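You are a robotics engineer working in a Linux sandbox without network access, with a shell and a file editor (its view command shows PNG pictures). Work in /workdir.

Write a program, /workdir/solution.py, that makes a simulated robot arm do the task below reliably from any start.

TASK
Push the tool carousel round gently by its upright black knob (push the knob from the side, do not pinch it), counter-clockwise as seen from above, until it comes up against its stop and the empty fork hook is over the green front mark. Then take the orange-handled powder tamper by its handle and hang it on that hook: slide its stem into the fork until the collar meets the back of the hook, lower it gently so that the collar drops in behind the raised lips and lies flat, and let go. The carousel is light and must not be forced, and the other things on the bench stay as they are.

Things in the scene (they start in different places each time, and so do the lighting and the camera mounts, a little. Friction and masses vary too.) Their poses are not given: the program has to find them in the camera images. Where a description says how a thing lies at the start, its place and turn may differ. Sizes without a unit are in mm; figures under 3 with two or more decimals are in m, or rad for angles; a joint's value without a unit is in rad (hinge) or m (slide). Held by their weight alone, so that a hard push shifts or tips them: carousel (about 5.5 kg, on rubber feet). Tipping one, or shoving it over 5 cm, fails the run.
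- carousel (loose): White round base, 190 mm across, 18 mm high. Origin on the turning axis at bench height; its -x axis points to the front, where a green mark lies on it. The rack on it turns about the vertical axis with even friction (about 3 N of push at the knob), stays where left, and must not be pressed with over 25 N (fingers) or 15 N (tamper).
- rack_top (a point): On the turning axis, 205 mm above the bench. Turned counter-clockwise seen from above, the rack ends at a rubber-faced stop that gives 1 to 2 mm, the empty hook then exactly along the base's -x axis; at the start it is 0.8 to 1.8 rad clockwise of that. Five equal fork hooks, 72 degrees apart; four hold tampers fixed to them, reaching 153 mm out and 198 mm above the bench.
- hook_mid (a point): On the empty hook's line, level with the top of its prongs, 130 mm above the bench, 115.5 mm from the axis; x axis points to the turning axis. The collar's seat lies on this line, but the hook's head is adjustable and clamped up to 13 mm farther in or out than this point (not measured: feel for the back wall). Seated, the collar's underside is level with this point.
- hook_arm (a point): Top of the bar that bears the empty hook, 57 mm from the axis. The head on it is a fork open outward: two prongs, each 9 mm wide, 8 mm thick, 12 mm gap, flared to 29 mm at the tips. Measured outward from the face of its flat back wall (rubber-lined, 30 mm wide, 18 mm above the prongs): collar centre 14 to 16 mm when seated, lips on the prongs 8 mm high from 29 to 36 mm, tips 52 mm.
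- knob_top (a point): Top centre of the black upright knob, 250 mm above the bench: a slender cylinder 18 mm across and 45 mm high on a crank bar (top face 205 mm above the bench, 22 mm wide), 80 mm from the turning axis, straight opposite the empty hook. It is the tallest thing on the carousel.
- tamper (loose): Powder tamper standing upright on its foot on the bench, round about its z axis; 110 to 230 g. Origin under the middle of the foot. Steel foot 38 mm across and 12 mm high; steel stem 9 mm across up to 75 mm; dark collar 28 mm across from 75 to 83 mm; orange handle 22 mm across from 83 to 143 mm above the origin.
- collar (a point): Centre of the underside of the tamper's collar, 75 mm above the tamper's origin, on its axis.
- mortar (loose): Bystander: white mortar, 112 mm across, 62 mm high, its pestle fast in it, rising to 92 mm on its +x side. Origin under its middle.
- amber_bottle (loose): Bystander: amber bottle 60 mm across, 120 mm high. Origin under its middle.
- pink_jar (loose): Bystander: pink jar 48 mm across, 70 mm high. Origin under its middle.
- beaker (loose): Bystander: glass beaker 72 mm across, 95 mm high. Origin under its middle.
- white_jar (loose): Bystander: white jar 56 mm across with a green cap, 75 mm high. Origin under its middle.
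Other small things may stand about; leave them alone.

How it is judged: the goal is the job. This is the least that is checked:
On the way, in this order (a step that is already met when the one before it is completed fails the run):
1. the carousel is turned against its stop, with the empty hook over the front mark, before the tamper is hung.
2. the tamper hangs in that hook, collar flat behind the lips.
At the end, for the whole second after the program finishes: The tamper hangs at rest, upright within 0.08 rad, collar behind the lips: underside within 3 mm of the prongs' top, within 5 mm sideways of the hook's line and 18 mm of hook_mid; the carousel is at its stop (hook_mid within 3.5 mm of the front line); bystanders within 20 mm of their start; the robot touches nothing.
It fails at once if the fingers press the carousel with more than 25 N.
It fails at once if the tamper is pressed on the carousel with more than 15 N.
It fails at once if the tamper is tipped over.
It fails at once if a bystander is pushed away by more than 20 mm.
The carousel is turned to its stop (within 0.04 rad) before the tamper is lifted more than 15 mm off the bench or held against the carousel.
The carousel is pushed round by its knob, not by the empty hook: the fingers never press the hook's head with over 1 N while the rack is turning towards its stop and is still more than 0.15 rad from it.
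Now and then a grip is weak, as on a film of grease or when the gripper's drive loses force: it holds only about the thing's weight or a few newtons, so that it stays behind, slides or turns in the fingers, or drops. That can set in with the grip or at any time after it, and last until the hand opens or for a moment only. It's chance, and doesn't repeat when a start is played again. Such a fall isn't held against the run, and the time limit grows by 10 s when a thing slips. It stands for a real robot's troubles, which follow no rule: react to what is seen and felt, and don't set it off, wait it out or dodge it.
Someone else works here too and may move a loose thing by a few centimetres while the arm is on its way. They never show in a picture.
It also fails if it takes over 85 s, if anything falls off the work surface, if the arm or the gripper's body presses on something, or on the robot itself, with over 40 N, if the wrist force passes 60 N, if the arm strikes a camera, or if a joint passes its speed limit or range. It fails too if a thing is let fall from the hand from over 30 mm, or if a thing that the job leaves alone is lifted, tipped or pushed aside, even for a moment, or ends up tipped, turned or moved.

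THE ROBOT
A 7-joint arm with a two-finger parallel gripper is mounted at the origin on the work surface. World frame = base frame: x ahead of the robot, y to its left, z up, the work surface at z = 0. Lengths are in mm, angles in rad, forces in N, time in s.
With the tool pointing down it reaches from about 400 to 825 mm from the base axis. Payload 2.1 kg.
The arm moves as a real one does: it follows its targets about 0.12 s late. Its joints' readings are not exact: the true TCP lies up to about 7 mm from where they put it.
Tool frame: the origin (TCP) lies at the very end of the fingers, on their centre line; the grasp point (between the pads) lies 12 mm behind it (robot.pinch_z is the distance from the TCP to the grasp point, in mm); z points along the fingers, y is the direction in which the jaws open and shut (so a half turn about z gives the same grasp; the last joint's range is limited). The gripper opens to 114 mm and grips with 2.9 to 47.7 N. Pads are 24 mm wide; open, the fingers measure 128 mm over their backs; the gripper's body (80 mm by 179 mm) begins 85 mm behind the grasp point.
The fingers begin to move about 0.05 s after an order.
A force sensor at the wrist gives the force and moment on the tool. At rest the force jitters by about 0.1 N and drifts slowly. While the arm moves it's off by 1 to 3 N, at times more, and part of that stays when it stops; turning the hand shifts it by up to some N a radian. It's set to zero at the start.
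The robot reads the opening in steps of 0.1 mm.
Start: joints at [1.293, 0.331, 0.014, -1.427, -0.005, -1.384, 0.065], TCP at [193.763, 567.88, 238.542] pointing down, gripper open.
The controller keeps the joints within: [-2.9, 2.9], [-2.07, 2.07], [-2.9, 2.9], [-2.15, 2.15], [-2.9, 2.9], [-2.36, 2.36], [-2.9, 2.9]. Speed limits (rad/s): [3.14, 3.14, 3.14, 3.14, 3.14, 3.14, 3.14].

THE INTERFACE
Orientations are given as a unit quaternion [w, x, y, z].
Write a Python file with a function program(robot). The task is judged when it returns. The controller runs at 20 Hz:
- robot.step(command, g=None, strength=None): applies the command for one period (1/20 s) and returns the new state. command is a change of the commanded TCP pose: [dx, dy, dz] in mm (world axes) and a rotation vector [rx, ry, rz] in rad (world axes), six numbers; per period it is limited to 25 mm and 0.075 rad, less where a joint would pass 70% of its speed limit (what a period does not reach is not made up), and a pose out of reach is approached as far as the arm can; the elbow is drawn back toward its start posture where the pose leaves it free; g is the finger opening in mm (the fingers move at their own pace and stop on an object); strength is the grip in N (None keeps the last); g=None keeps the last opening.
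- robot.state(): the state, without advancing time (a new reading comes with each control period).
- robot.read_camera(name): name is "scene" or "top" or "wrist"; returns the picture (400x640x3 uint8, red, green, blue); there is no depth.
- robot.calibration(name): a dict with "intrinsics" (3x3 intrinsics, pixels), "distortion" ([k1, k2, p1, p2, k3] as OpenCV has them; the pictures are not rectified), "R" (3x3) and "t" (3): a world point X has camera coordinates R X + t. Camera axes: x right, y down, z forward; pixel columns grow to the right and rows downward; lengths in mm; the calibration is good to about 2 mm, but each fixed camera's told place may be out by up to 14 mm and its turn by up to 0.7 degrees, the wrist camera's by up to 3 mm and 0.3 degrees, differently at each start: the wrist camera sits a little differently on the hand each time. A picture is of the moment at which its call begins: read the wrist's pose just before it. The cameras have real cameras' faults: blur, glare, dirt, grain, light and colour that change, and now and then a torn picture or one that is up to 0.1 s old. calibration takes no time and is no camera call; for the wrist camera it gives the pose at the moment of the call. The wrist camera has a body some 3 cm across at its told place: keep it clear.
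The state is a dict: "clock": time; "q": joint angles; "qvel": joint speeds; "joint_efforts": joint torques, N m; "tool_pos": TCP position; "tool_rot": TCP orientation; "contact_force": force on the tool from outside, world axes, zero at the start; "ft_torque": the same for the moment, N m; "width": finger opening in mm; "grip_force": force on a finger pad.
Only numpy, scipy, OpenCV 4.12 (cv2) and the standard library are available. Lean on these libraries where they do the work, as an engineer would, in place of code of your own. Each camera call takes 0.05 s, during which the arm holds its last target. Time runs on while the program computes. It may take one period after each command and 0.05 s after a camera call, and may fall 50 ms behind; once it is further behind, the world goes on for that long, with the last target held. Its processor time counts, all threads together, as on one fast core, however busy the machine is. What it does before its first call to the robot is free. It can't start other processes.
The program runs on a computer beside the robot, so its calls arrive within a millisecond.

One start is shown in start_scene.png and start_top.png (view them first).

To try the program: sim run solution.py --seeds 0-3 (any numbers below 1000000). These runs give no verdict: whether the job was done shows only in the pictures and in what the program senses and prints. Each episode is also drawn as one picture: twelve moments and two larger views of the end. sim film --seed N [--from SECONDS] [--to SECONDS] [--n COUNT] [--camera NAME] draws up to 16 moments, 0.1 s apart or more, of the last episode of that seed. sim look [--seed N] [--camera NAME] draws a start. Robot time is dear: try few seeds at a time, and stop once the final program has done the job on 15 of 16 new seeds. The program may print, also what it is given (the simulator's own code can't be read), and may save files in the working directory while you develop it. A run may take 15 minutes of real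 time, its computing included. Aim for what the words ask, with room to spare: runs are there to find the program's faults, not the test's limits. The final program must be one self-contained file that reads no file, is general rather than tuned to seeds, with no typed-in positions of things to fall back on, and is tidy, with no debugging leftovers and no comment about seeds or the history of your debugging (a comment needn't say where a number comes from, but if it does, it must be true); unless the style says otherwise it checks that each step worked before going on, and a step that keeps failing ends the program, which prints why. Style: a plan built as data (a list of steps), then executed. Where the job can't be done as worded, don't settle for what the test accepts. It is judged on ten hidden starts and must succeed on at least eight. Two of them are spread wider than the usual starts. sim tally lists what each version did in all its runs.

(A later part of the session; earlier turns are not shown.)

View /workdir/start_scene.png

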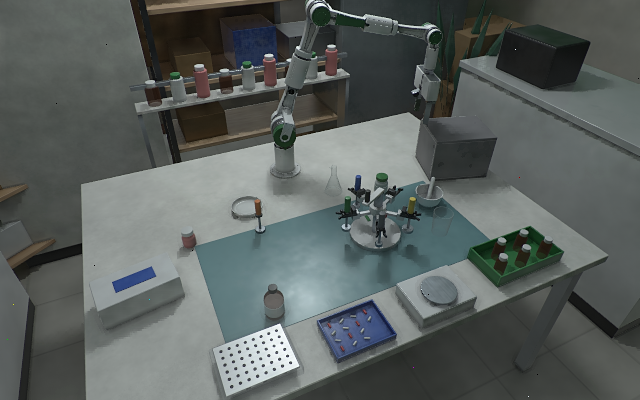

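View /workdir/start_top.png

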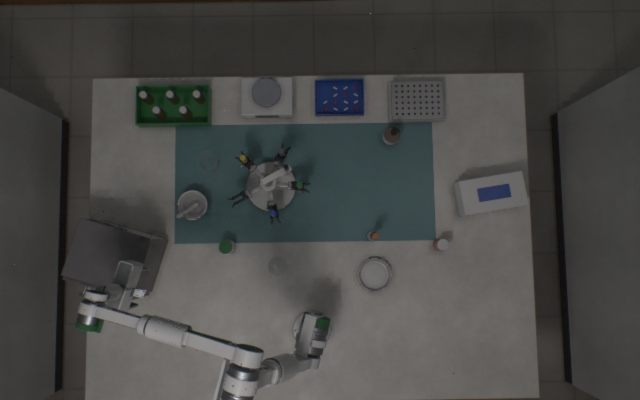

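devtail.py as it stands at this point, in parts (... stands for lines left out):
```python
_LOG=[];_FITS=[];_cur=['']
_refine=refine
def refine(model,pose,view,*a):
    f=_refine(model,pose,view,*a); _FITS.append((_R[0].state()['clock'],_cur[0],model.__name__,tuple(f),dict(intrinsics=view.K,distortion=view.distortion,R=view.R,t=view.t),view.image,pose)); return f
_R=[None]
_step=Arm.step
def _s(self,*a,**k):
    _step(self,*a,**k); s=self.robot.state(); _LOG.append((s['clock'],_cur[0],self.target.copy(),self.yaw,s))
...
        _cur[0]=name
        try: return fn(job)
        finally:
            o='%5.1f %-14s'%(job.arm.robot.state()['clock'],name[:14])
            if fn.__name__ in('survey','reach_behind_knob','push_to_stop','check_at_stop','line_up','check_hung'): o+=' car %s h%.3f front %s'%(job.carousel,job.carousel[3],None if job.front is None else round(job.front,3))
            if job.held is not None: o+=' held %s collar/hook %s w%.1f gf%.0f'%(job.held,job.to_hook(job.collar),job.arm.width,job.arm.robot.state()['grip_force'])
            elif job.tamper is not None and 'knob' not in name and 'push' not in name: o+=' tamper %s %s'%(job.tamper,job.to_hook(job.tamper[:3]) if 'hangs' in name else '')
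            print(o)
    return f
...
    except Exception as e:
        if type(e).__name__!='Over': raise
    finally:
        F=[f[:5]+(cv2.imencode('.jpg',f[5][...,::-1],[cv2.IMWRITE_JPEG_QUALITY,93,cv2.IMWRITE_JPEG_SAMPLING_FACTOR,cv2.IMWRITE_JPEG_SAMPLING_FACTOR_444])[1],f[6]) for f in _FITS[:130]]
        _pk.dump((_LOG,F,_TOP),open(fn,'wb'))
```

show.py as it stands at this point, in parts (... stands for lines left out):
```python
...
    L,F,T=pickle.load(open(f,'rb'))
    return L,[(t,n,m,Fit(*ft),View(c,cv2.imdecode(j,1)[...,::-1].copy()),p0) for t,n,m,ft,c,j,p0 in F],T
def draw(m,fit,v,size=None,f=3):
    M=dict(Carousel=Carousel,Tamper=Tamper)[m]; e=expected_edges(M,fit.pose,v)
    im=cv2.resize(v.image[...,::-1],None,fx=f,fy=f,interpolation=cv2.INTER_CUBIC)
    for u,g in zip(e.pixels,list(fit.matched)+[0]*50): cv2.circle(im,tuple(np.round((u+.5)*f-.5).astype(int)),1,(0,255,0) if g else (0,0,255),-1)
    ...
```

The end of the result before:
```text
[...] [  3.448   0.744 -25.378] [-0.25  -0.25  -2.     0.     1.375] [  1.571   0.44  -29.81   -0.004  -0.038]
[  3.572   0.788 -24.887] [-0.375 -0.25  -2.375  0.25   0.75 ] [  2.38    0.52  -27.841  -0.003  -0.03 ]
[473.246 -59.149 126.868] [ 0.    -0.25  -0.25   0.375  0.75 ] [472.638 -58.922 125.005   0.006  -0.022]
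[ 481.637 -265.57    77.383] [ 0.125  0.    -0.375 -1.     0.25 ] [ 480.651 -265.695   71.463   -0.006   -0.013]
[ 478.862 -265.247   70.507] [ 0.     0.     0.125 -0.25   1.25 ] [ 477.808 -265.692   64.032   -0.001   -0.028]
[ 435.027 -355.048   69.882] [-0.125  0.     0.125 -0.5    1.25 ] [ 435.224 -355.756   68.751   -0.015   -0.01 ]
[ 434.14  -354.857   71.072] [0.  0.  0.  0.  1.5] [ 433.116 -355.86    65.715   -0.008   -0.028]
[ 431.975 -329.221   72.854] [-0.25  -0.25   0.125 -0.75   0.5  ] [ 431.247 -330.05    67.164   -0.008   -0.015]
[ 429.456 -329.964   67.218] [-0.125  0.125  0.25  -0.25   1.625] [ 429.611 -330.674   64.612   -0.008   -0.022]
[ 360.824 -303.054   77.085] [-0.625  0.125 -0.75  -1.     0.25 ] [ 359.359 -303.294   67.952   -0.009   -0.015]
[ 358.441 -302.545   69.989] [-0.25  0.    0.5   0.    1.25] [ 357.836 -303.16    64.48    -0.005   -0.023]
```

```bash
cd /workdir; sim film --seed 9 --from 50.6 --to 53.6 --n 16 --camera wrist; sim film --seed 9 --from 68 --to 71 --n 12 --camera wrist; sim tally
```

```text
picture: /workdir/pics/part_0_9.png
picture: /workdir/pics/part_1_9.png
version 1, probe.py: 1 runs, on seeds 0; peak wrist force 0 N, highest fall 0 mm, largest shift of a thing to be left alone 0 mm
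version 2, probe.py: 4 runs, on seeds 8-11; peak wrist force 1 N, highest fall 0 mm, largest shift of a thing to be left alone 0 mm
version 3, dev.py: 2 runs, on seeds 8-9; peak wrist force 61 N, highest fall 0 mm, largest shift of a thing to be left alone 0 mm
version 4, dev.py: 1 runs, on seeds 10; peak wrist force 13 N, highest fall 0 mm, largest shift of a thing to be left alone 0 mm
The program as it stands hasn't run.
```

View /workdir/pics/part_0_9.png

View /workdir/pics/part_1_9.png

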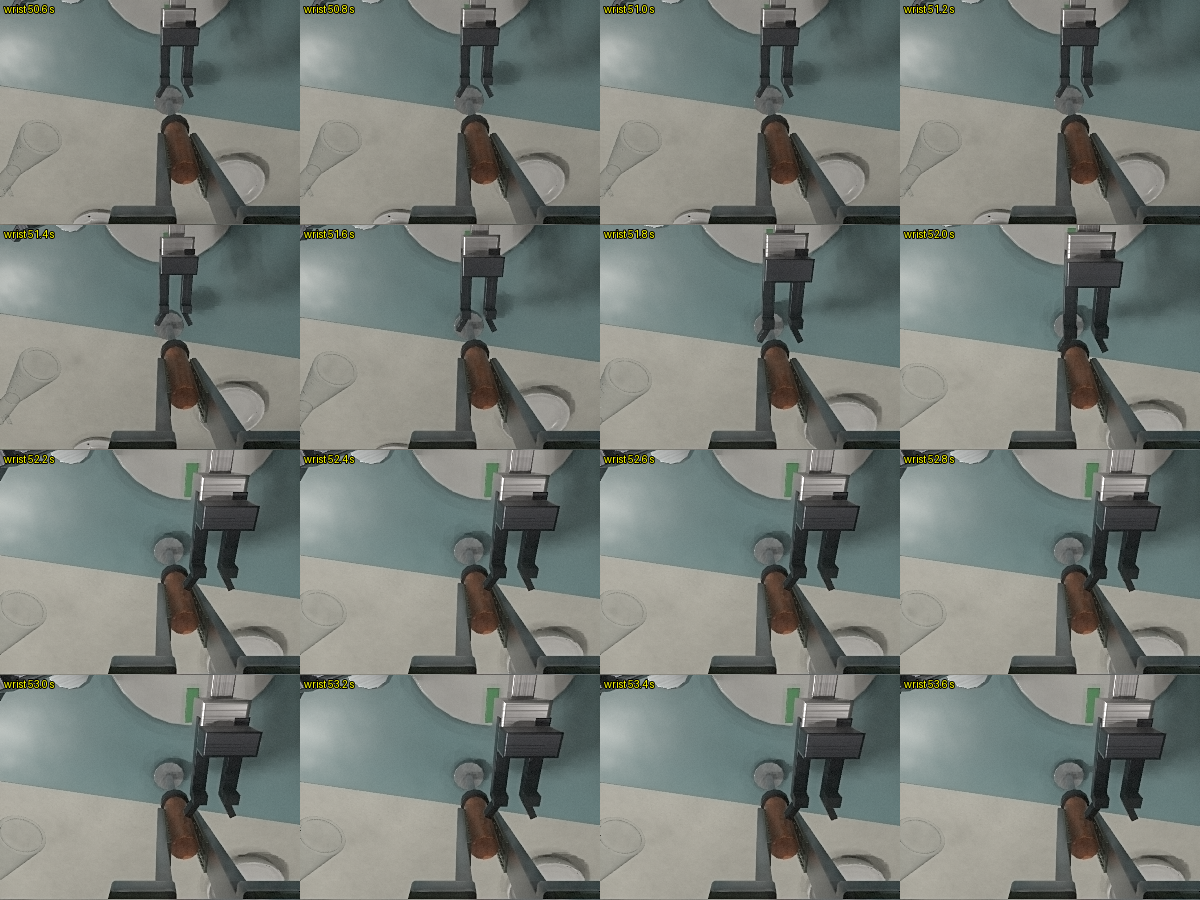

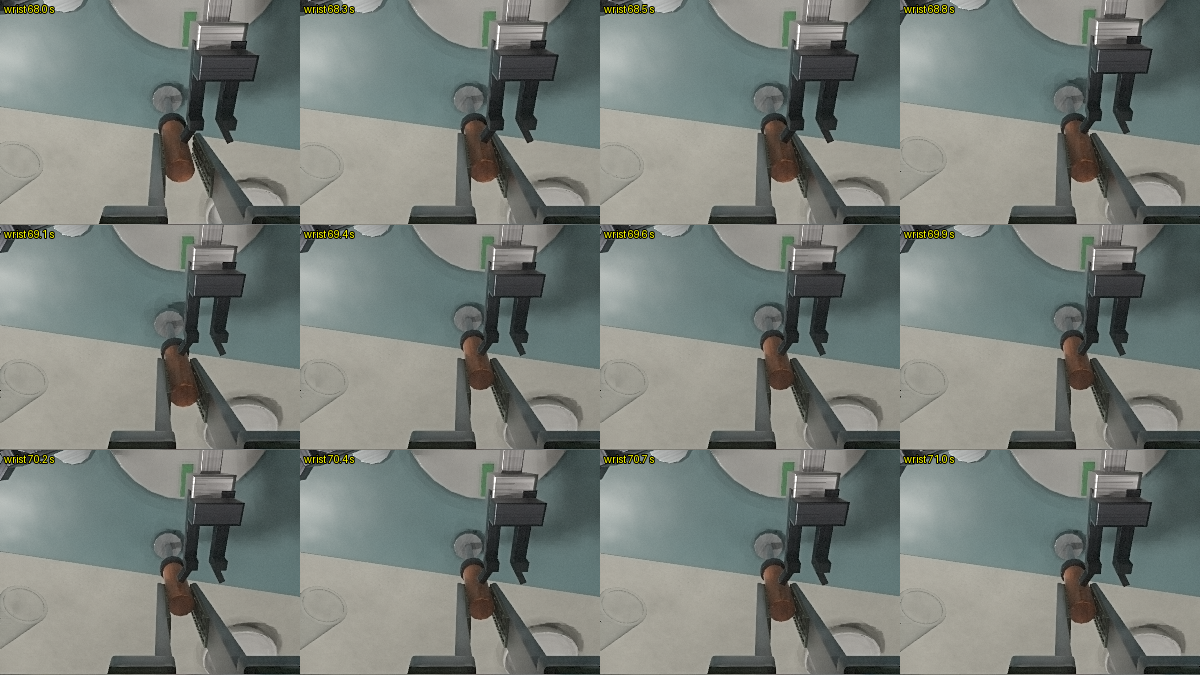

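```bash
cd /workdir; python3 - <<'E'
s=open('solution.py').read()
def rep(a,b):
    global s
    assert s.count(a)==1,a
    s=s.replace(a,b)
def between(a,b,new):
    global s
    i=s.index(a); j=s.index(b,i) if b else len(s); s=s[:i]+new+s[j:]
rep("from collections import Counter, namedtuple\n","from collections import Counter, namedtuple\nfrom itertools import count\n")
rep("ENTRY_HEIGHT = 13.0 ","STANDOFF = TIPS + 26.0      # where the collar can rise past the fork's tips\nENTRY_HEIGHT = 13.0 ")
s=s.replace("TIPS + 26, ","STANDOFF, ")
s=s.replace("def wall(self, start, end, count,","def wall(self, start, end, n,").replace("(np.arange(count) + 0.5) / count, end","(np.arange(n) + 0.5) / n, end")
rep("def circle(count):\n    return np.arange(count) * 2 * np.pi / count","def circle(n):\n    return np.arange(n) * 2 * np.pi / n")
rep("for start, end, count in","for start, end, n in"); rep("count if k == 0 else (count + 1) // 2","n if k == 0 else (n + 1) // 2")
rep("count, labels = cv2","n, labels = cv2"); rep("range(1, count)","range(1, n)")
rep("np.linspace(-1.0, 1.0, 14), 8, 67","np.linspace(-1.0, 1.0, 14), 9.5, 67")
rep("        o.cylinder(centre, 18.8, near + np.linspace(-2.0, 2.0, 28), -74, -63.5, STEEL, cls.FOOT)",
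    "        # The foot's side mirrors the bench, so that its visible edge is near its top.\n        o.cylinder(centre, 19.0, near + np.linspace(-2.2, 2.2, 24), -66, -63, STEEL, cls.FOOT)")
rep('''Edges = namedtuple(''','''class HeldTamper(Tamper):
    """The same, tilting about the middle of the pads as it does when it slips."""
    PIVOT = 46.0 * UP

    @classmethod
    def place(cls, pose, points, parts):
        return super().place(pose, points - cls.PIVOT, parts) + cls.PIVOT


FIXED = 0.01    # a sigma, in model.STEP, that leaves a parameter as it is
Edges = namedtuple(''')
rep("(model.STEP / np.array(sigma)) ** 2","1 / np.array(sigma) ** 2")
rep('''"""Robust Gauss-Newton fit to the edges within reach (pixels); sigma is the trust in the start."""''','''"""Robust Gauss-Newton fit to the edges within reach (pixels); sigma: the start's error in model.STEP."""''')
rep('''f"the {model.__name__.lower()} is out of the wrist camera's view"''','''"what is looked for is out of the wrist camera's view"''')
between("def fit_carousel","def shows_tamper",'''def fit_carousel(view, guess):
    pose = search(Carousel, guess, view, (56, 56, 0, 20, 0), 4, 2.5)
    pose = search(Carousel, pose, view, (6, 6, 0, 4, 0), 2, 1.5)
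    # Forks and base look the same a fifth of a turn on: the knob and the handles tell which is which.
    turns = [refine(Carousel, pose + (0, 0, 0, k * PITCH, 0), view, (20, 20, FIXED, 20, FIXED), (4, 2))
             for k in range(-2, 3)]
    pose = max(turns, key=lambda fit: share(fit, Carousel.HANDLES) + 0.5 * share(fit, Carousel.KNOB)).pose
    fit = refine(Carousel, pose, view, (20, 20, 5, 20, 10), (9, 7, 5, 3, 2, 2))
    if fit.matched.mean() < 0.33 or share(fit, Carousel.HANDLES) < 0.3:
        raise Failed("the wrist picture does not match the carousel")
    return fit.pose


def fit_hook(view, guess):
    """The carousel from close by, where little more than the empty hook is in view."""
    pose = search(Carousel, guess, view, (54, 54, 0, 18, 0), 3, 2.5)
    fit = refine(Carousel, pose, view, (20, 20, FIXED, 5, FIXED))
    if share(fit, Carousel.HOOK) < 0.5:
        raise Failed("the wrist picture does not match the empty hook")
    return fit.pose


def fit_tamper(view, guess, span, tilt_sigma=FIXED):
    """The tamper at the guessed height, up to span from the guessed place."""
    pose = search(Tamper, guess, view, (span, span, 0, 0, 0), 2.5, 2.0)
    pose = search(Tamper, pose, view, (6, 6, 0, 0, 0), 1, 1.5)
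    fit = refine(Tamper, pose, view, (20, 20, FIXED, tilt_sigma, tilt_sigma))
    if not shows_tamper(view, fit):
        raise Failed("the wrist picture does not match the tamper")
    return fit.pose


def fit_held(view, guess, slide=0, turn=0):
    """The tamper in the hand, where it can slide along and turn between the pads."""
    pose = search(HeldTamper, guess, view, (0, 0, slide, 0, turn), 2, 1.5)
    fit = refine(HeldTamper, pose, view, (FIXED, FIXED, 5, FIXED, 5), (6, 3, 2))
    if not shows_tamper(view, fit):
        raise Failed("the tamper is not where it was in the fingers")
    return fit.pose


''')
between("    def guard(self","    def set_opening",'''    def feel_down(self, depth, speed, limit=2.5):
        """Go down until something takes the load, and ease off. Returns whether it did within depth."""
        zero, floor = self.force, self.target[2] - depth
        while self.target[2] > floor:
            self.step(at_height(self.target, max(floor, self.target[2] - speed * DT)))
            if self.force[2] - zero[2] > limit:
                self.step(at_height(self.target, self.position[2] + 0.3))
                return True
        return False

    def descend_past(self, edge, floor):
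        """Down to floor, slowly where the fingertips would land on a top at height edge."""
        for z, speed in ((edge - 7, 20.0), (floor, 55.0)):
            if self.feel_down(self.target[2] - z, speed, 3.5):
                self.move(self.target + 15 * UP)
                raise Failed("the fingers met something on their way down")
        self.settle()

''')
rep('''    def step(self, target, yaw=None''','''    @property
    def grip_force(self):
        return self.robot.state()["grip_force"]

    def step(self, target, yaw=None''')
between("class Job:",None,'''class Job:
    """What is known about the scene, and the steps that PLAN lists."""

    def __init__(self, robot):
        self.arm = Arm(robot)
        self.home = self.arm.position, self.arm.yaw
        self.carousel = None        # Carousel pose
        self.front = None           # heading of the green mark
        self.tamper = None          # Tamper pose when last seen outside the hand
        self.things = None          # points of whatever else stands on the bench
        self.top_error = None       # what to add to a place found in the top picture
        self.held = None            # collar in the hand's frame
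        self.grip_start = None      # HeldTamper pose just after the fingers shut
        self.grip_reference = None  # what fit_held made of it then: slips are measured from this

    # The hook's frame: x outward from the back wall, y counter-clockwise, z above the prongs.

    def from_hook(self, x, y, z):
        return self.carousel[:3] + about_z(self.carousel[3]) @ (
            WALL_RADIUS + self.carousel[4] + x, y, PRONG_TOP + z)

    def to_hook(self, point):
        return (point - self.from_hook(0, 0, 0)) @ about_z(self.carousel[3])

    @property
    def inward(self):
        """The heading from the empty hook to the axis, which is also the knob's."""
        return wrap(self.carousel[3] - np.pi)

    @property
    def collar(self):
        return self.arm.position + about_z(self.arm.yaw) @ self.held

    def standing_at(self, point):
        """The pose of a tamper that stands on the bench there."""
        return np.r_[point[:2], self.carousel[2] + COLLAR_HEIGHT, 0, 0]

    # Looking

    def see_carousel(self, fit=fit_carousel):
        self.carousel = confirmed(lambda: fit(self.arm.view(), self.carousel), 1.5)

    def see_mark(self):
        marks = []
        for _ in range(3):
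            mark = find_mark(self.arm.view(), self.carousel)
            if mark is not None and any(abs(mark - other) < 0.015 for other in marks):
                self.front = mark
                return
            if mark is not None:
                marks.append(mark)

    def see_tamper(self, span, tilt_sigma=FIXED):
        self.tamper = confirmed(lambda: fit_tamper(self.arm.view(), self.tamper, span, tilt_sigma), 1.2)

    def survey(self):
        arm = self.arm
        bench = BenchMap(arm.view("top"))
        rough, tamper, things = bench.carousel(), bench.tamper(), bench.things()
        self.carousel = rough
        self.look_down_on_carousel()
        self.top_error = at_height(self.carousel[:3] - rough[:3], 0)
        self.tamper = self.standing_at(tamper + self.top_error)
        others = ((np.linalg.norm(things - tamper, axis=1) > 50)
                  & (np.linalg.norm(things - rough[:3], axis=1) > 170))
        self.things = things[others] + self.top_error
        arm.adopt_pose()

    def look_down_on_carousel(self):
        self.arm.opening = WIDE_OPENING
        self.arm.travel(at_height(self.carousel[:3] - 40 * unit(0.0), TRAVEL_Z + 60), 0.0)
        self.see_carousel()
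        self.see_mark()

    def clear_top_view(self):
        self.arm.travel(at_height(self.home[0], TRAVEL_Z + 20), self.home[1])

    def find_tamper_from_top(self):
        self.clear_top_view()
        self.tamper = self.standing_at(BenchMap(self.arm.view("top")).tamper() + self.top_error)

    # Turning the carousel

    def behind_knob(self, heading, z):
        """The TCP at which the back of a finger would touch a knob with this heading."""
        return self.carousel[:3] + about_z(heading) @ (KNOB_RADIUS, -PUSH_OFFSET, z)

    def pushed_heading(self):
        """The inverse of behind_knob, for the measured TCP."""
        x, y, _ = self.arm.position - self.carousel[:3]
        return np.arctan2(y, x) + np.arctan2(PUSH_OFFSET, KNOB_RADIUS)

    def reach_behind_knob(self):
        arm = self.arm
        arm.opening = 0.0

        def miss():
            return np.linalg.norm((self.behind_knob(self.inward - KNOB_GAP, 0) - arm.position)[:2])

        arm.travel(self.behind_knob(self.inward - KNOB_GAP, KNOB_TOP + 35), self.inward - KNOB_GAP)
        self.see_carousel()
        if self.front is None:
            self.see_mark()
        for _ in range(3):
            arm.move(self.behind_knob(self.inward - KNOB_GAP, KNOB_TOP + 9), yaw=self.inward - KNOB_GAP)
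            arm.settle()
            self.see_carousel()
            if miss() < 4:
                break
        arm.descend_past(self.carousel[2] + KNOB_TOP, self.carousel[2] + PUSH_Z)
        self.see_carousel()
        if miss() > 7:
            raise Failed("the knob is no longer beside the fingers")

    def push_to_stop(self):
        """Push along the knob's circle until the hand stalls and the force rises above the friction."""
        arm = self.arm
        zero, start = arm.force_at_rest(), arm.yaw
        stop = self.inward + (2.2 if self.front is None else wrap(self.front - self.carousel[3]))
        heading, speed, reached, friction, stopped = start, 0.0, [], [0.0], False
        while not stopped and heading < stop + 0.5:
            free_run = self.front is not None and start + KNOB_GAP + 0.05 < heading < stop - 0.12
            speed += np.clip((26.0 if free_run else 12.0) - speed, -3, 2)
            heading += speed * DT / KNOB_RADIUS
            arm.step(self.behind_knob(heading, PUSH_Z), np.clip(self.pushed_heading() + 0.03, arm.yaw, arm.yaw + 0.03))
            reached.append(self.pushed_heading())
            push = (zero - arm.force) @ unit(reached[-1] + np.pi / 2)
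            stalled = np.ptp(reached[-8:]) * KNOB_RADIUS < 1.2
            if np.ptp(reached[-3:]) * KNOB_RADIUS > 0.8:
                friction.append(push)
            stopped = push > 15 or (stalled and push > max(np.median(friction[-20:]) + 3.5, 6.5))
        self.carousel[3] = max(reached[-1], self.inward) + np.pi
        arm.move(self.behind_knob(reached[-1] - KNOB_GAP, PUSH_Z))
        arm.move(self.behind_knob(reached[-1] - KNOB_GAP, KNOB_TOP + 40))
        if not stopped:
            raise Failed("no stop was felt")

    def push_again(self):
        self.reach_behind_knob()
        self.push_to_stop()

    def look_from_side(self):
        """From here the mark shows under the hook."""
        self.arm.opening = WIDE_OPENING
        self.arm.travel(self.carousel[:3] + about_z(self.inward) @ (-90, -140, TRAVEL_Z), self.inward)
        self.see_carousel()
        self.see_mark()

    def check_at_stop(self):
        if self.front is None:
            raise Failed("the green mark cannot be seen")
        short = wrap(self.front - self.carousel[3])
        if not -0.05 < short < 0.02:
            raise Failed(f"the empty hook is {short:.3f} rad short of the mark")

    # Taking the tamper

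    def grip_point(self, above=0.0):
        """The TCP that has the handle across the middle of the leaning pads, clear of the fork's tips."""
        x, y, z = self.to_hook(self.tamper[:3])
        shy = np.clip(TIPS + 17 - x, 0, 6) if abs(y) < 45 and z < -20 else 0.0
        return self.tamper[:3] + (GRIP_ABOVE_COLLAR + above) * UP - (3 + shy) * unit(self.arm.yaw)

    def locate_tamper(self):
        self.tamper = self.standing_at(self.tamper)
        x, y, _ = self.carousel[:3] - self.tamper[:3]
        self.arm.opening = GRIP_OPENING
        self.arm.travel(at_height(self.tamper, 275), np.clip(np.arctan2(y, x), -1.8, 1.8), LEAN)
        self.see_tamper(80)

    def grip_tamper(self):
        arm = self.arm
        top = HANDLE_TOP - GRIP_ABOVE_COLLAR
        for _ in range(3):
            arm.move(self.grip_point(top + 12), speed=200)
            arm.settle()
            self.see_tamper(60)
            if np.linalg.norm((self.grip_point() - arm.position)[:2]) < 5:
                break
        arm.descend_past(self.grip_point(top)[2], self.grip_point()[2])
        self.see_tamper(40)
        miss = self.grip_point() - arm.position
        if np.linalg.norm(miss) > 8:
            raise Failed("the tamper is not between the fingers")
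        if np.linalg.norm(miss) > 1.5:
            arm.move(arm.target + miss)
        arm.ramp_opening(HANDLE_WIDTH - 2)
        arm.set_opening(0.0)
        if abs(arm.width - HANDLE_WIDTH) > 3:
            raise Failed(f"the fingers shut to {arm.width:.1f} mm, which is not the handle")
        guess = np.r_[(self.tamper[:3] - arm.position) @ about_z(arm.yaw), 0, 0]
        self.grip_start = confirmed(lambda: fit_tamper(arm.hand_view(), guess, 5), 0.8)
        self.grip_reference = confirmed(lambda: fit_held(arm.hand_view(), self.grip_start), 0.8)
        self.held = self.grip_start[:3]

    def slipped(self, pose):
        slip = pose - self.grip_reference
        return abs(slip[2]) > 2.5 or abs(slip[4]) > 0.05

    def see_held(self):
        """Update where the collar is in the hand. Returns whether the tamper has slipped."""
        pose = confirmed(lambda: fit_held(self.arm.hand_view(), self.grip_start, 36, 24), 1.5)
        if self.slipped(pose):
            self.held = HeldTamper.place(self.grip_start + pose - self.grip_reference, np.zeros(3), None)
        return self.slipped(pose)

    def feel_grip(self):
        if self.arm.width < HANDLE_WIDTH - 3:
            raise Failed("the tamper has dropped out of the hand")
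        if self.arm.grip_force < 0.7 * GRIP_FORCE:
            raise Failed(f"the grip has weakened to {self.arm.grip_force:.0f} N")

    def check_grip(self):
        self.feel_grip()
        if self.see_held():
            raise Failed("the tamper has slipped in the fingers")

    def glance_at_grip(self):
        try:
            doubtful = self.slipped(fit_held(self.arm.hand_view(), self.grip_start))
        except Failed:
            doubtful = True
        if doubtful:
            self.check_grip()

    def grip_watch(self):
        """A watch for move() that feels the grip every period and looks at it every third."""
        periods = count(1)

        def watch():
            self.feel_grip()
            if next(periods) % 3 == 0:
                self.glance_at_grip()
        return watch

    def route(self):
        """Points under the collar from here to the front of the hook, skirting the carousel."""
        centre = at_height(self.carousel, 0)
        spokes = np.linspace(at_height(self.collar, 0), at_height(self.from_hook(STANDOFF, 0, 0), 0), 25) - centre
        radii = np.linalg.norm(spokes, axis=1)
        flare = 0.5 * np.linalg.norm(spokes - spokes[0], axis=1)
        least = np.minimum(210, np.minimum(radii[0] + flare, radii[-1] + flare[::-1]))
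        return centre + spokes * (np.maximum(radii, least) / radii)[:, None]

    def carry(self):
        """Close above the bench, where a slip does least harm, unless something is in the way."""
        arm, route = self.arm, self.route()
        gaps = np.linalg.norm(route[:, None] - self.things, axis=2).min(1, initial=np.inf)
        blocked = gaps.min() < min(55, gaps[0] - 5)
        self.feel_grip()
        arm.move(arm.target + LOW_CARRY * UP, speed=100, watch=self.grip_watch())
        arm.wait(0.1)
        self.check_grip()
        if blocked:
            arm.move(arm.target + (HIGH_CARRY - LOW_CARRY) * UP, speed=200, watch=self.grip_watch())
        yaws = np.linspace(arm.yaw, self.inward, len(route))
        arm.move(*[at_height(point - about_z(yaw) @ self.held, arm.target[2]) for point, yaw in zip(route, yaws)],
                 yaw=self.inward, speed=150, watch=None if blocked else self.grip_watch())
        arm.settle()
        self.check_grip()

    def put_down(self):
        """Stand the tamper on the bench if it is still in the hand, open, and rise."""
        arm = self.arm
        if arm.width > HANDLE_WIDTH - 3:
            drop = self.collar[2] - self.standing_at(self.collar)[2]
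            if not arm.feel_down(drop - 45, 45.0, 4.0):
                arm.feel_down(min(drop, 45) + 1.5, 20.0)
        arm.wait(0.2)
        self.tamper = self.standing_at(self.collar)
        self.open_and_rise()

    def open_and_rise(self):
        self.held = None
        self.arm.ramp_opening(GRIP_OPENING)
        self.arm.wait(0.2)
        self.arm.move(self.arm.target + 60 * UP, speed=200)

    # Hanging it

    def bring_collar_to(self, x, y, z, speed, watch=None):
        self.arm.move(self.from_hook(x, y, z) - about_z(self.inward) @ self.held, yaw=self.inward,
                      speed=speed, watch=watch)
        self.arm.settle()

    def line_up(self):
        """Bring the collar to the fork's mouth, and again if the carousel turns out to have been moved."""
        for _ in range(4):
            self.see_carousel(fit_hook)
            x, y, z = self.to_hook(self.collar)
            if np.hypot(x - STANDOFF, y) > 5:
                self.bring_collar_to(max(x, STANDOFF), y, z, 100, self.grip_watch())
                self.bring_collar_to(STANDOFF, 0, z, 100, self.grip_watch())
            elif abs(z - ENTRY_HEIGHT) > 3:
                self.bring_collar_to(STANDOFF, 0, ENTRY_HEIGHT, 150, self.grip_watch())
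            else:
                return self.check_grip()
        raise Failed("the hook is not where it was seen")

    def hook_in_place(self):
        fit = refine(Carousel, self.carousel, self.arm.view(), (20, 20, FIXED, FIXED, FIXED), (9, 5, 2))
        return share(fit, Carousel.HOOK) > 0.35 and np.linalg.norm(fit.pose[:2] - self.carousel[:2]) < 5

    def feed(self, speed, side=0.0):
        """One period towards the back wall, steering the collar to its line and height."""
        _, y, z = self.to_hook(self.collar)
        self.arm.step(self.arm.target + about_z(self.carousel[3]) @ (
            -speed * DT, 0.06 * (side - y), 0.05 * (ENTRY_HEIGHT - z)))

    def slide_in(self):
        """Feed the stem into the fork, yielding sideways, until the collar meets the back wall."""
        arm, axes = self.arm, about_z(self.carousel[3])
        zero, side, forces = arm.force_at_rest(), 0.2, [np.zeros(3)]
        for period in range(240):
            x = self.to_hook(self.collar)[0]
            forces.append((arm.force - zero) @ axes)
            outward, sideways, _ = np.mean(forces[-2:], 0)
            if outward > (1.6 if x < SEAT + 5 else 3.0) or x < SEAT - 5:
                break
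            if x > TIPS + 4 and period % 3 == 0 and not (self.hook_in_place() or self.hook_in_place()):
                raise Failed("the hook has moved")
            side += 0.15 * (sideways - np.clip(sideways, -0.8, 0.8))
            self.feed(np.interp(x, (SEAT + 4, SEAT + 12, TIPS), (6, 18, 30)), side)
        lead = self.to_hook(arm.target + about_z(arm.yaw) @ self.held)[0] - x
        arm.step(arm.target + (0.7 - lead) * axes[:, 0])
        arm.wait(0.2)
        slipped = self.see_held()
        x = self.to_hook(self.collar)[0]
        if x > SEAT + 3.5:
            raise Failed(f"the tamper was stopped {x - SEAT:.0f} mm short of its seat")
        if outward < 1.6 and not slipped:
            raise Failed("no back wall was felt")

    def back_out(self):
        """Straight out of the fork, with the collar at the height at which it clears the lips."""
        x, y, _ = self.to_hook(self.collar)
        self.bring_collar_to(x, y, ENTRY_HEIGHT, 30)
        self.bring_collar_to(STANDOFF, y, ENTRY_HEIGHT, 45)

    def lower_into_seat(self):
        self.arm.force_at_rest()
        felt = self.arm.feel_down(self.to_hook(self.collar)[2] + 4, 8.0)
        slipped = self.see_held()
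        height = self.to_hook(self.collar)[2]
        if height > 4.5:
            raise Failed(f"the collar came to rest {height:.0f} mm above the prongs")
        if not felt and not slipped:
            raise Failed("the prongs were not felt")

    def lift_off_lips(self):
        x, y, _ = self.to_hook(self.collar)
        self.bring_collar_to(x + 2, y, ENTRY_HEIGHT, 40)

    def let_go(self):
        self.open_and_rise()

    def check_hung(self):
        self.tamper = np.r_[self.from_hook(SEAT, 0, 0), 0, 0]
        self.see_tamper(30, 5.0)
        x, y, _ = self.to_hook(self.tamper[:3])
        if abs(x - SEAT) > 4.5 or abs(y) > 4 or np.linalg.norm(self.tamper[3:]) > 0.08:
            raise Failed("the collar does not lie flat behind the lips")

    def take_from_hook(self):
        """Grip the tamper where it sits on the hook and lift it to try again."""
        self.tamper[3:] = 0
        self.arm.opening = GRIP_OPENING
        self.arm.travel(at_height(self.tamper, TRAVEL_Z), self.inward, LEAN)
        self.grip_tamper()
        self.lift_off_lips()


# A step raises Failed if its check fails. Then its remedy is run and the plan resumes at retry_at.
Step = namedtuple("Step", "name action remedy retry_at")

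PLAN = [
    Step("survey", Job.survey, Job.clear_top_view, "survey"),
    Step("reach behind the knob", Job.reach_behind_knob, Job.look_down_on_carousel, "reach behind the knob"),
    Step("push to the stop", Job.push_to_stop, Job.look_down_on_carousel, "reach behind the knob"),
    Step("look at the hook", Job.look_from_side, Job.look_down_on_carousel, "look at the hook"),
    Step("check it is over the mark", Job.check_at_stop, Job.push_again, "look at the hook"),
    Step("locate the tamper", Job.locate_tamper, Job.find_tamper_from_top, "locate the tamper"),
    Step("grip its handle", Job.grip_tamper, Job.open_and_rise, "locate the tamper"),
    Step("carry it to the hook", Job.carry, Job.put_down, "grip its handle"),
    Step("line up with the fork", Job.line_up, Job.put_down, "grip its handle"),
    Step("slide in to the back wall", Job.slide_in, Job.back_out, "line up with the fork"),
    Step("lower behind the lips", Job.lower_into_seat, Job.lift_off_lips, "slide in to the back wall"),
    Step("let go", Job.let_go, Job.let_go, "let go"),
    Step("look at the result", Job.look_from_side, Job.look_down_on_carousel, "look at the result"),
    Step("check it hangs", Job.check_hung, Job.take_from_hook, "slide in to the back wall"),
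    Step("check the rack is still at its stop", Job.check_at_stop, Job.push_again, "look at the result"),
]
MAX_FAILURES = 4


def program(robot):
    cv2.setNumThreads(1)
    job, names, failures, index = Job(robot), [step.name for step in PLAN], Counter(), 0
    while index < len(PLAN):
        step = PLAN[index]
        try:
            step.action(job)
            index += 1
        except Failed as error:
            failures[step.name] += 1
            print(f"{robot.state()['clock']:.1f} s, {step.name}: {error}")
            if failures[step.name] >= MAX_FAILURES:
                print(f"Giving up: '{step.name}' keeps failing.")
                return
            try:
                step.remedy(job)
            except Failed as error:
                print(f"  and while recovering: {error}")
            index = names.index(step.retry_at)
    print(f"Done after {robot.state()['clock']:.1f} s: the tamper hangs on the hook.")
''')
rep("KNOB_RADIUS = 80.0","KNOB_RADIUS, KNOB_TOP = 80.0, 250.0")
rep("HANDLE_WIDTH = 22.0","HANDLE_WIDTH, HANDLE_TOP = 22.0, 68.0")
rep("LEAN = 0.17 ","KNOB_GAP = 0.2              # the fingers come down this far round behind the knob\nLEAN = 0.17 ")
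rep("GRIP_OPENING, GRIP_FORCE = 54.0, 40.0","WIDE_OPENING = 105.0        # fingers out of the wrist camera's way\nGRIP_OPENING, GRIP_FORCE = 54.0, 40.0")
rep('''    def view(self, camera''','''    def ramp_opening(self, opening):
        """Move the fingers slowly, so that they do not knock the tamper."""
        for self.opening in np.linspace(self.width, opening, int(abs(opening - self.width) / 2.5) + 2):
            self.wait(DT)

    def view(self, camera''')
rep("self.move(at_height(self.target, TRAVEL_Z - 20))","self.move(at_height(self.target, TRAVEL_Z))")
open('solution.py','w').write(s)

s=open('devtail.py').read()
rep("'check_at_stop','line_up','check_hung'","'look_from_side','line_up'")
rep("o+=' held %s collar/hook %s w%.1f gf%.0f'%(job.held,","o+=' held %s collar/hook %s w%.1f gf%.0f'%(job.held,")
rep("'knob' not in name and 'push' not in name","('tamper' in name or 'hangs' in name or 'R:' in name)")
rep("            print(o)","            if len(o)>22: print(o)")
rep("f=_refine(model,pose,view,*a); _FITS","f=_refine(model,pose,view,*a)\n    if a[-1]==(4,2): return f\n    _FITS")
rep("_FITS[:130]","_FITS[-150:]")
rep("o='%5.1f %-14s'%(job.arm.robot.state()['clock'],name[:14])","o='%5.1f %-14s'%(_LOG[-1][0] if _LOG else 0,name[:14])")
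open('devtail.py','w').write(s)
s=open('show.py').read(); rep("Tamper=Tamper)","Tamper=Tamper,HeldTamper=HeldTamper)"); open('show.py','w').write(s)
E
cat > t7.py <<'E'
from show import *
import glob
s,o=pickle.load(open(glob.glob('d/p_*')[0],'rb')); ims=[]
for i in list(range(5,21)):
    v=View(o['top'][0],cv2.imread('pics/look_%d.png'%i)[...,::-1].copy()); b=BenchMap(v); im=v.image[...,::-1].copy()
    for u in v.project(b.things()+40*UP).astype(int): im[u[1],u[0]]=(0,0,255)
    ims.append(cv2.resize(im[70:310,150:470],None,fx=1.5,fy=1.5))
cv2.imwrite('d/m.png',np.vstack([np.hstack(ims[i:i+4]) for i in range(0,16,4)]))
E
python3 t7.py; bash run.sh 8-11
```

View /workdir/d/m.png

```text
seed 8: ran (49.75 s, 1.9 s of it while the program computed)
  peaks (forces smoothed over 0.04 s; joint_speed as a share of its limit): {'wrist_N': 7.25, 'joint_speed': 0.49}
  printed:
    d/r_18244659805.pkl
      4.5 survey         car [607.81 153.64   2.31   2.33   2.67] h2.334 front 3.272
     11.4 reach behind t car [610.5  156.77   3.69   2.34   5.6 ] h2.336 front 3.272
     18.7 push to the st car [610.5  156.77   3.69   3.29   5.6 ] h3.292 front 3.272
     20.8 look at the ho car [610.66 151.87   1.09   3.26   3.33] h3.257 front 3.255
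     23.3 locate the tam tamper [ 484.26 -268.36   76.09   -0.     -0.  ] 
     28.1 grip its handl held [  2.89  -0.31 -25.79] collar/hook [ 71.99 402.48 -55.  ] w21.2 gf40
     35.2 carry it to th held [  2.89  -0.31 -25.79] collar/hook [ 78.01  -0.09 -36.91] w21.2 gf40
     36.5 line up with t car [608.69 150.81   1.09   3.26   3.33] h3.257 front 3.255 held [  2.89  -0.31 -25.79] collar/hook [78.36 -0.58 13.04] w21.2 gf40
     41.3 slide in to th held [  2.89  -0.31 -25.79] collar/hook [14.65  0.37 12.58] w21.2 gf40
     43.5 lower behind t held [  2.89  -0.31 -25.79] collar/hook [14.95 -0.24  0.01] w21.2 gf40
     47.8 look at the re car [610.77 151.96   0.9    3.26   3.64] h3.258 front 3.25
     47.8 check it hangs tamper [493.14 138.44 130.9    0.01   0.01] [14.27 -0.19 -0.  ]
    Done after 48.3 s: the tamper hangs on the hook.
seed 9: ran (48.94 s, 1.79 s of it while the program computed)
  peaks (forces smoothed over 0.04 s; joint_speed as a share of its limit): {'wrist_N': 8.78, 'joint_speed': 0.42}
  printed:
    d/r_18244659798.pkl
      5.2 survey         car [546.85 -57.52   2.37   2.18 -10.89] h2.177 front 3.264
     11.8 reach behind t car [546.41 -54.68   2.99   2.18 -12.23] h2.178 front 3.264
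     19.7 push to the st car [546.41 -54.68   2.99   3.31 -12.23] h3.311 front 3.264
     21.7 look at the ho car [549.37 -59.44   1.32   3.26 -10.06] h3.256 front 3.256
     24.1 locate the tam tamper [ 440.51 -355.27   76.32   -0.     -0.  ] 
     28.7 grip its handl held [  2.35  -1.6  -25.69] collar/hook [ 50.74 282.6  -55.  ] w21.2 gf40
     34.1 carry it to th held [  2.35  -1.6  -25.69] collar/hook [ 77.81  -0.36 -36.72] w21.2 gf40
     35.5 line up with t car [547.95 -59.75   1.32   3.26 -10.06] h3.257 front 3.256 held [  2.35  -1.6  -25.69] collar/hook [78.18  0.04 13.  ] w21.2 gf40
     40.2 slide in to th held [  2.35  -1.6  -25.69] collar/hook [15.09  0.63 12.97] w21.2 gf40
     42.5 lower behind t held [  2.35  -1.6  -25.69] collar/hook [15.38  0.08 -0.61] w21.2 gf40
     47.0 look at the re car [549.62 -59.33   0.02   3.25  -9.16] h3.253 front 3.253
     47.0 check it hangs tamper [444.82 -71.03 130.02   0.01   0.  ] [14.11 -0.05 -0.  ]
    Done after 47.5 s: the tamper hangs on the hook.
seed 10: ran (51.24 s, 1.94 s of it while the program computed)
  peaks (forces smoothed over 0.04 s; joint_speed as a share of its limit): {'wrist_N': 7.88, 'joint_speed': 0.41}
  printed:
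    d/r_18244657491.pkl
      5.2 survey         car [598.3  -82.12   0.95   1.66   9.18] h1.662 front None
     13.4 reach behind t car [604.42 -81.16   1.89   1.66   3.53] h1.663 front 2.941
     21.9 push to the st car [604.42 -81.16   1.89   2.96   3.53] h2.961 front 2.941
     24.0 look at the ho car [599.6  -83.37   1.02   2.95  10.16] h2.947 front 2.942
     26.3 locate the tam tamper [ 432.68 -333.58   76.02   -0.     -0.  ] 
     30.9 grip its handl held [  3.23   0.97 -25.61] collar/hook [  5.97 277.1  -55.  ] w21.2 gf40
     36.5 carry it to th held [  3.23   0.97 -25.61] collar/hook [ 77.97  -0.51 -36.63] w21.2 gf40
     37.9 line up with t car [598.43 -83.64   1.02   2.95  10.16] h2.949 front 2.942 held [  3.23   0.97 -25.61] collar/hook [78.36 -0.14 12.97] w21.2 gf40
     42.7 slide in to th held [  3.23   0.97 -25.61] collar/hook [13.99  0.47 12.74] w21.2 gf40
     44.9 lower behind t held [  3.23   0.97 -25.61] collar/hook [14.26  0.19 -0.05] w21.2 gf40
     49.2 look at the re car [599.81 -83.35   1.03   2.95  10.15] h2.947 front 2.947
     49.2 check it hangs tamper [477.78 -59.03 131.03   0.02   0.  ] [13.78 -0.29 -0.  ]
    Done after 49.8 s: the tamper hangs on the hook.
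seed 11: ran (51.91 s, 1.66 s of it while the program computed)
  peaks (forces smoothed over 0.04 s; joint_speed as a share of its limit): {'wrist_N': 7.51, 'joint_speed': 0.45}
  printed:
    d/r_18244653940.pkl
      4.9 survey         car [523.29  -3.83   1.15   1.24 -11.24] h1.236 front 2.888
     12.3 reach behind t car [528.68   3.06   0.98   1.23 -10.97] h1.234 front 2.888
     21.6 push to the st car [528.68   3.06   0.98   2.89 -10.97] h2.891 front 2.888
     23.6 look at the ho car [524.11  -4.17   0.29   2.88 -11.21] h2.884 front 2.884
     26.2 locate the tam tamper [ 364.87 -305.64   75.29   -0.     -0.  ] 
     31.0 grip its handl held [  2.96  -2.01 -26.01] collar/hook [-11.49 332.   -55.  ] w21.2 gf40
     37.3 carry it to th held [  2.96  -2.01 -26.01] collar/hook [ 78.02   0.01 -37.06] w21.2 gf40
     38.8 line up with t car [522.6   -3.46   0.29   2.88 -11.21] h2.884 front 2.884 held [  2.96  -2.01 -26.01] collar/hook [78.01 -0.49 13.23] w21.2 gf40
     43.5 slide in to th held [  2.96  -2.01 -26.01] collar/hook [15.02  0.1  12.97] w21.2 gf40
     45.7 lower behind t held [  2.96  -2.01 -26.01] collar/hook [15.3  -0.44 -0.05] w21.2 gf40
     50.0 look at the re car [524.15  -4.29   0.79   2.89 -11.43] h2.885 front 2.883
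     50.0 check it hangs tamper [424.16  22.36 130.79   0.01  -0.  ] [14.42 -0.41 -0.  ]
    Done after 50.4 s: the tamper hangs on the hook.
seed 8 drawn, picture: /workdir/pics/film_12_8.png
seed 9 drawn, picture: /workdir/pics/film_12_9.png
seed 10 drawn, picture: /workdir/pics/film_12_10.png
seed 11 drawn, picture: /workdir/pics/film_12_11.png
4 run
```

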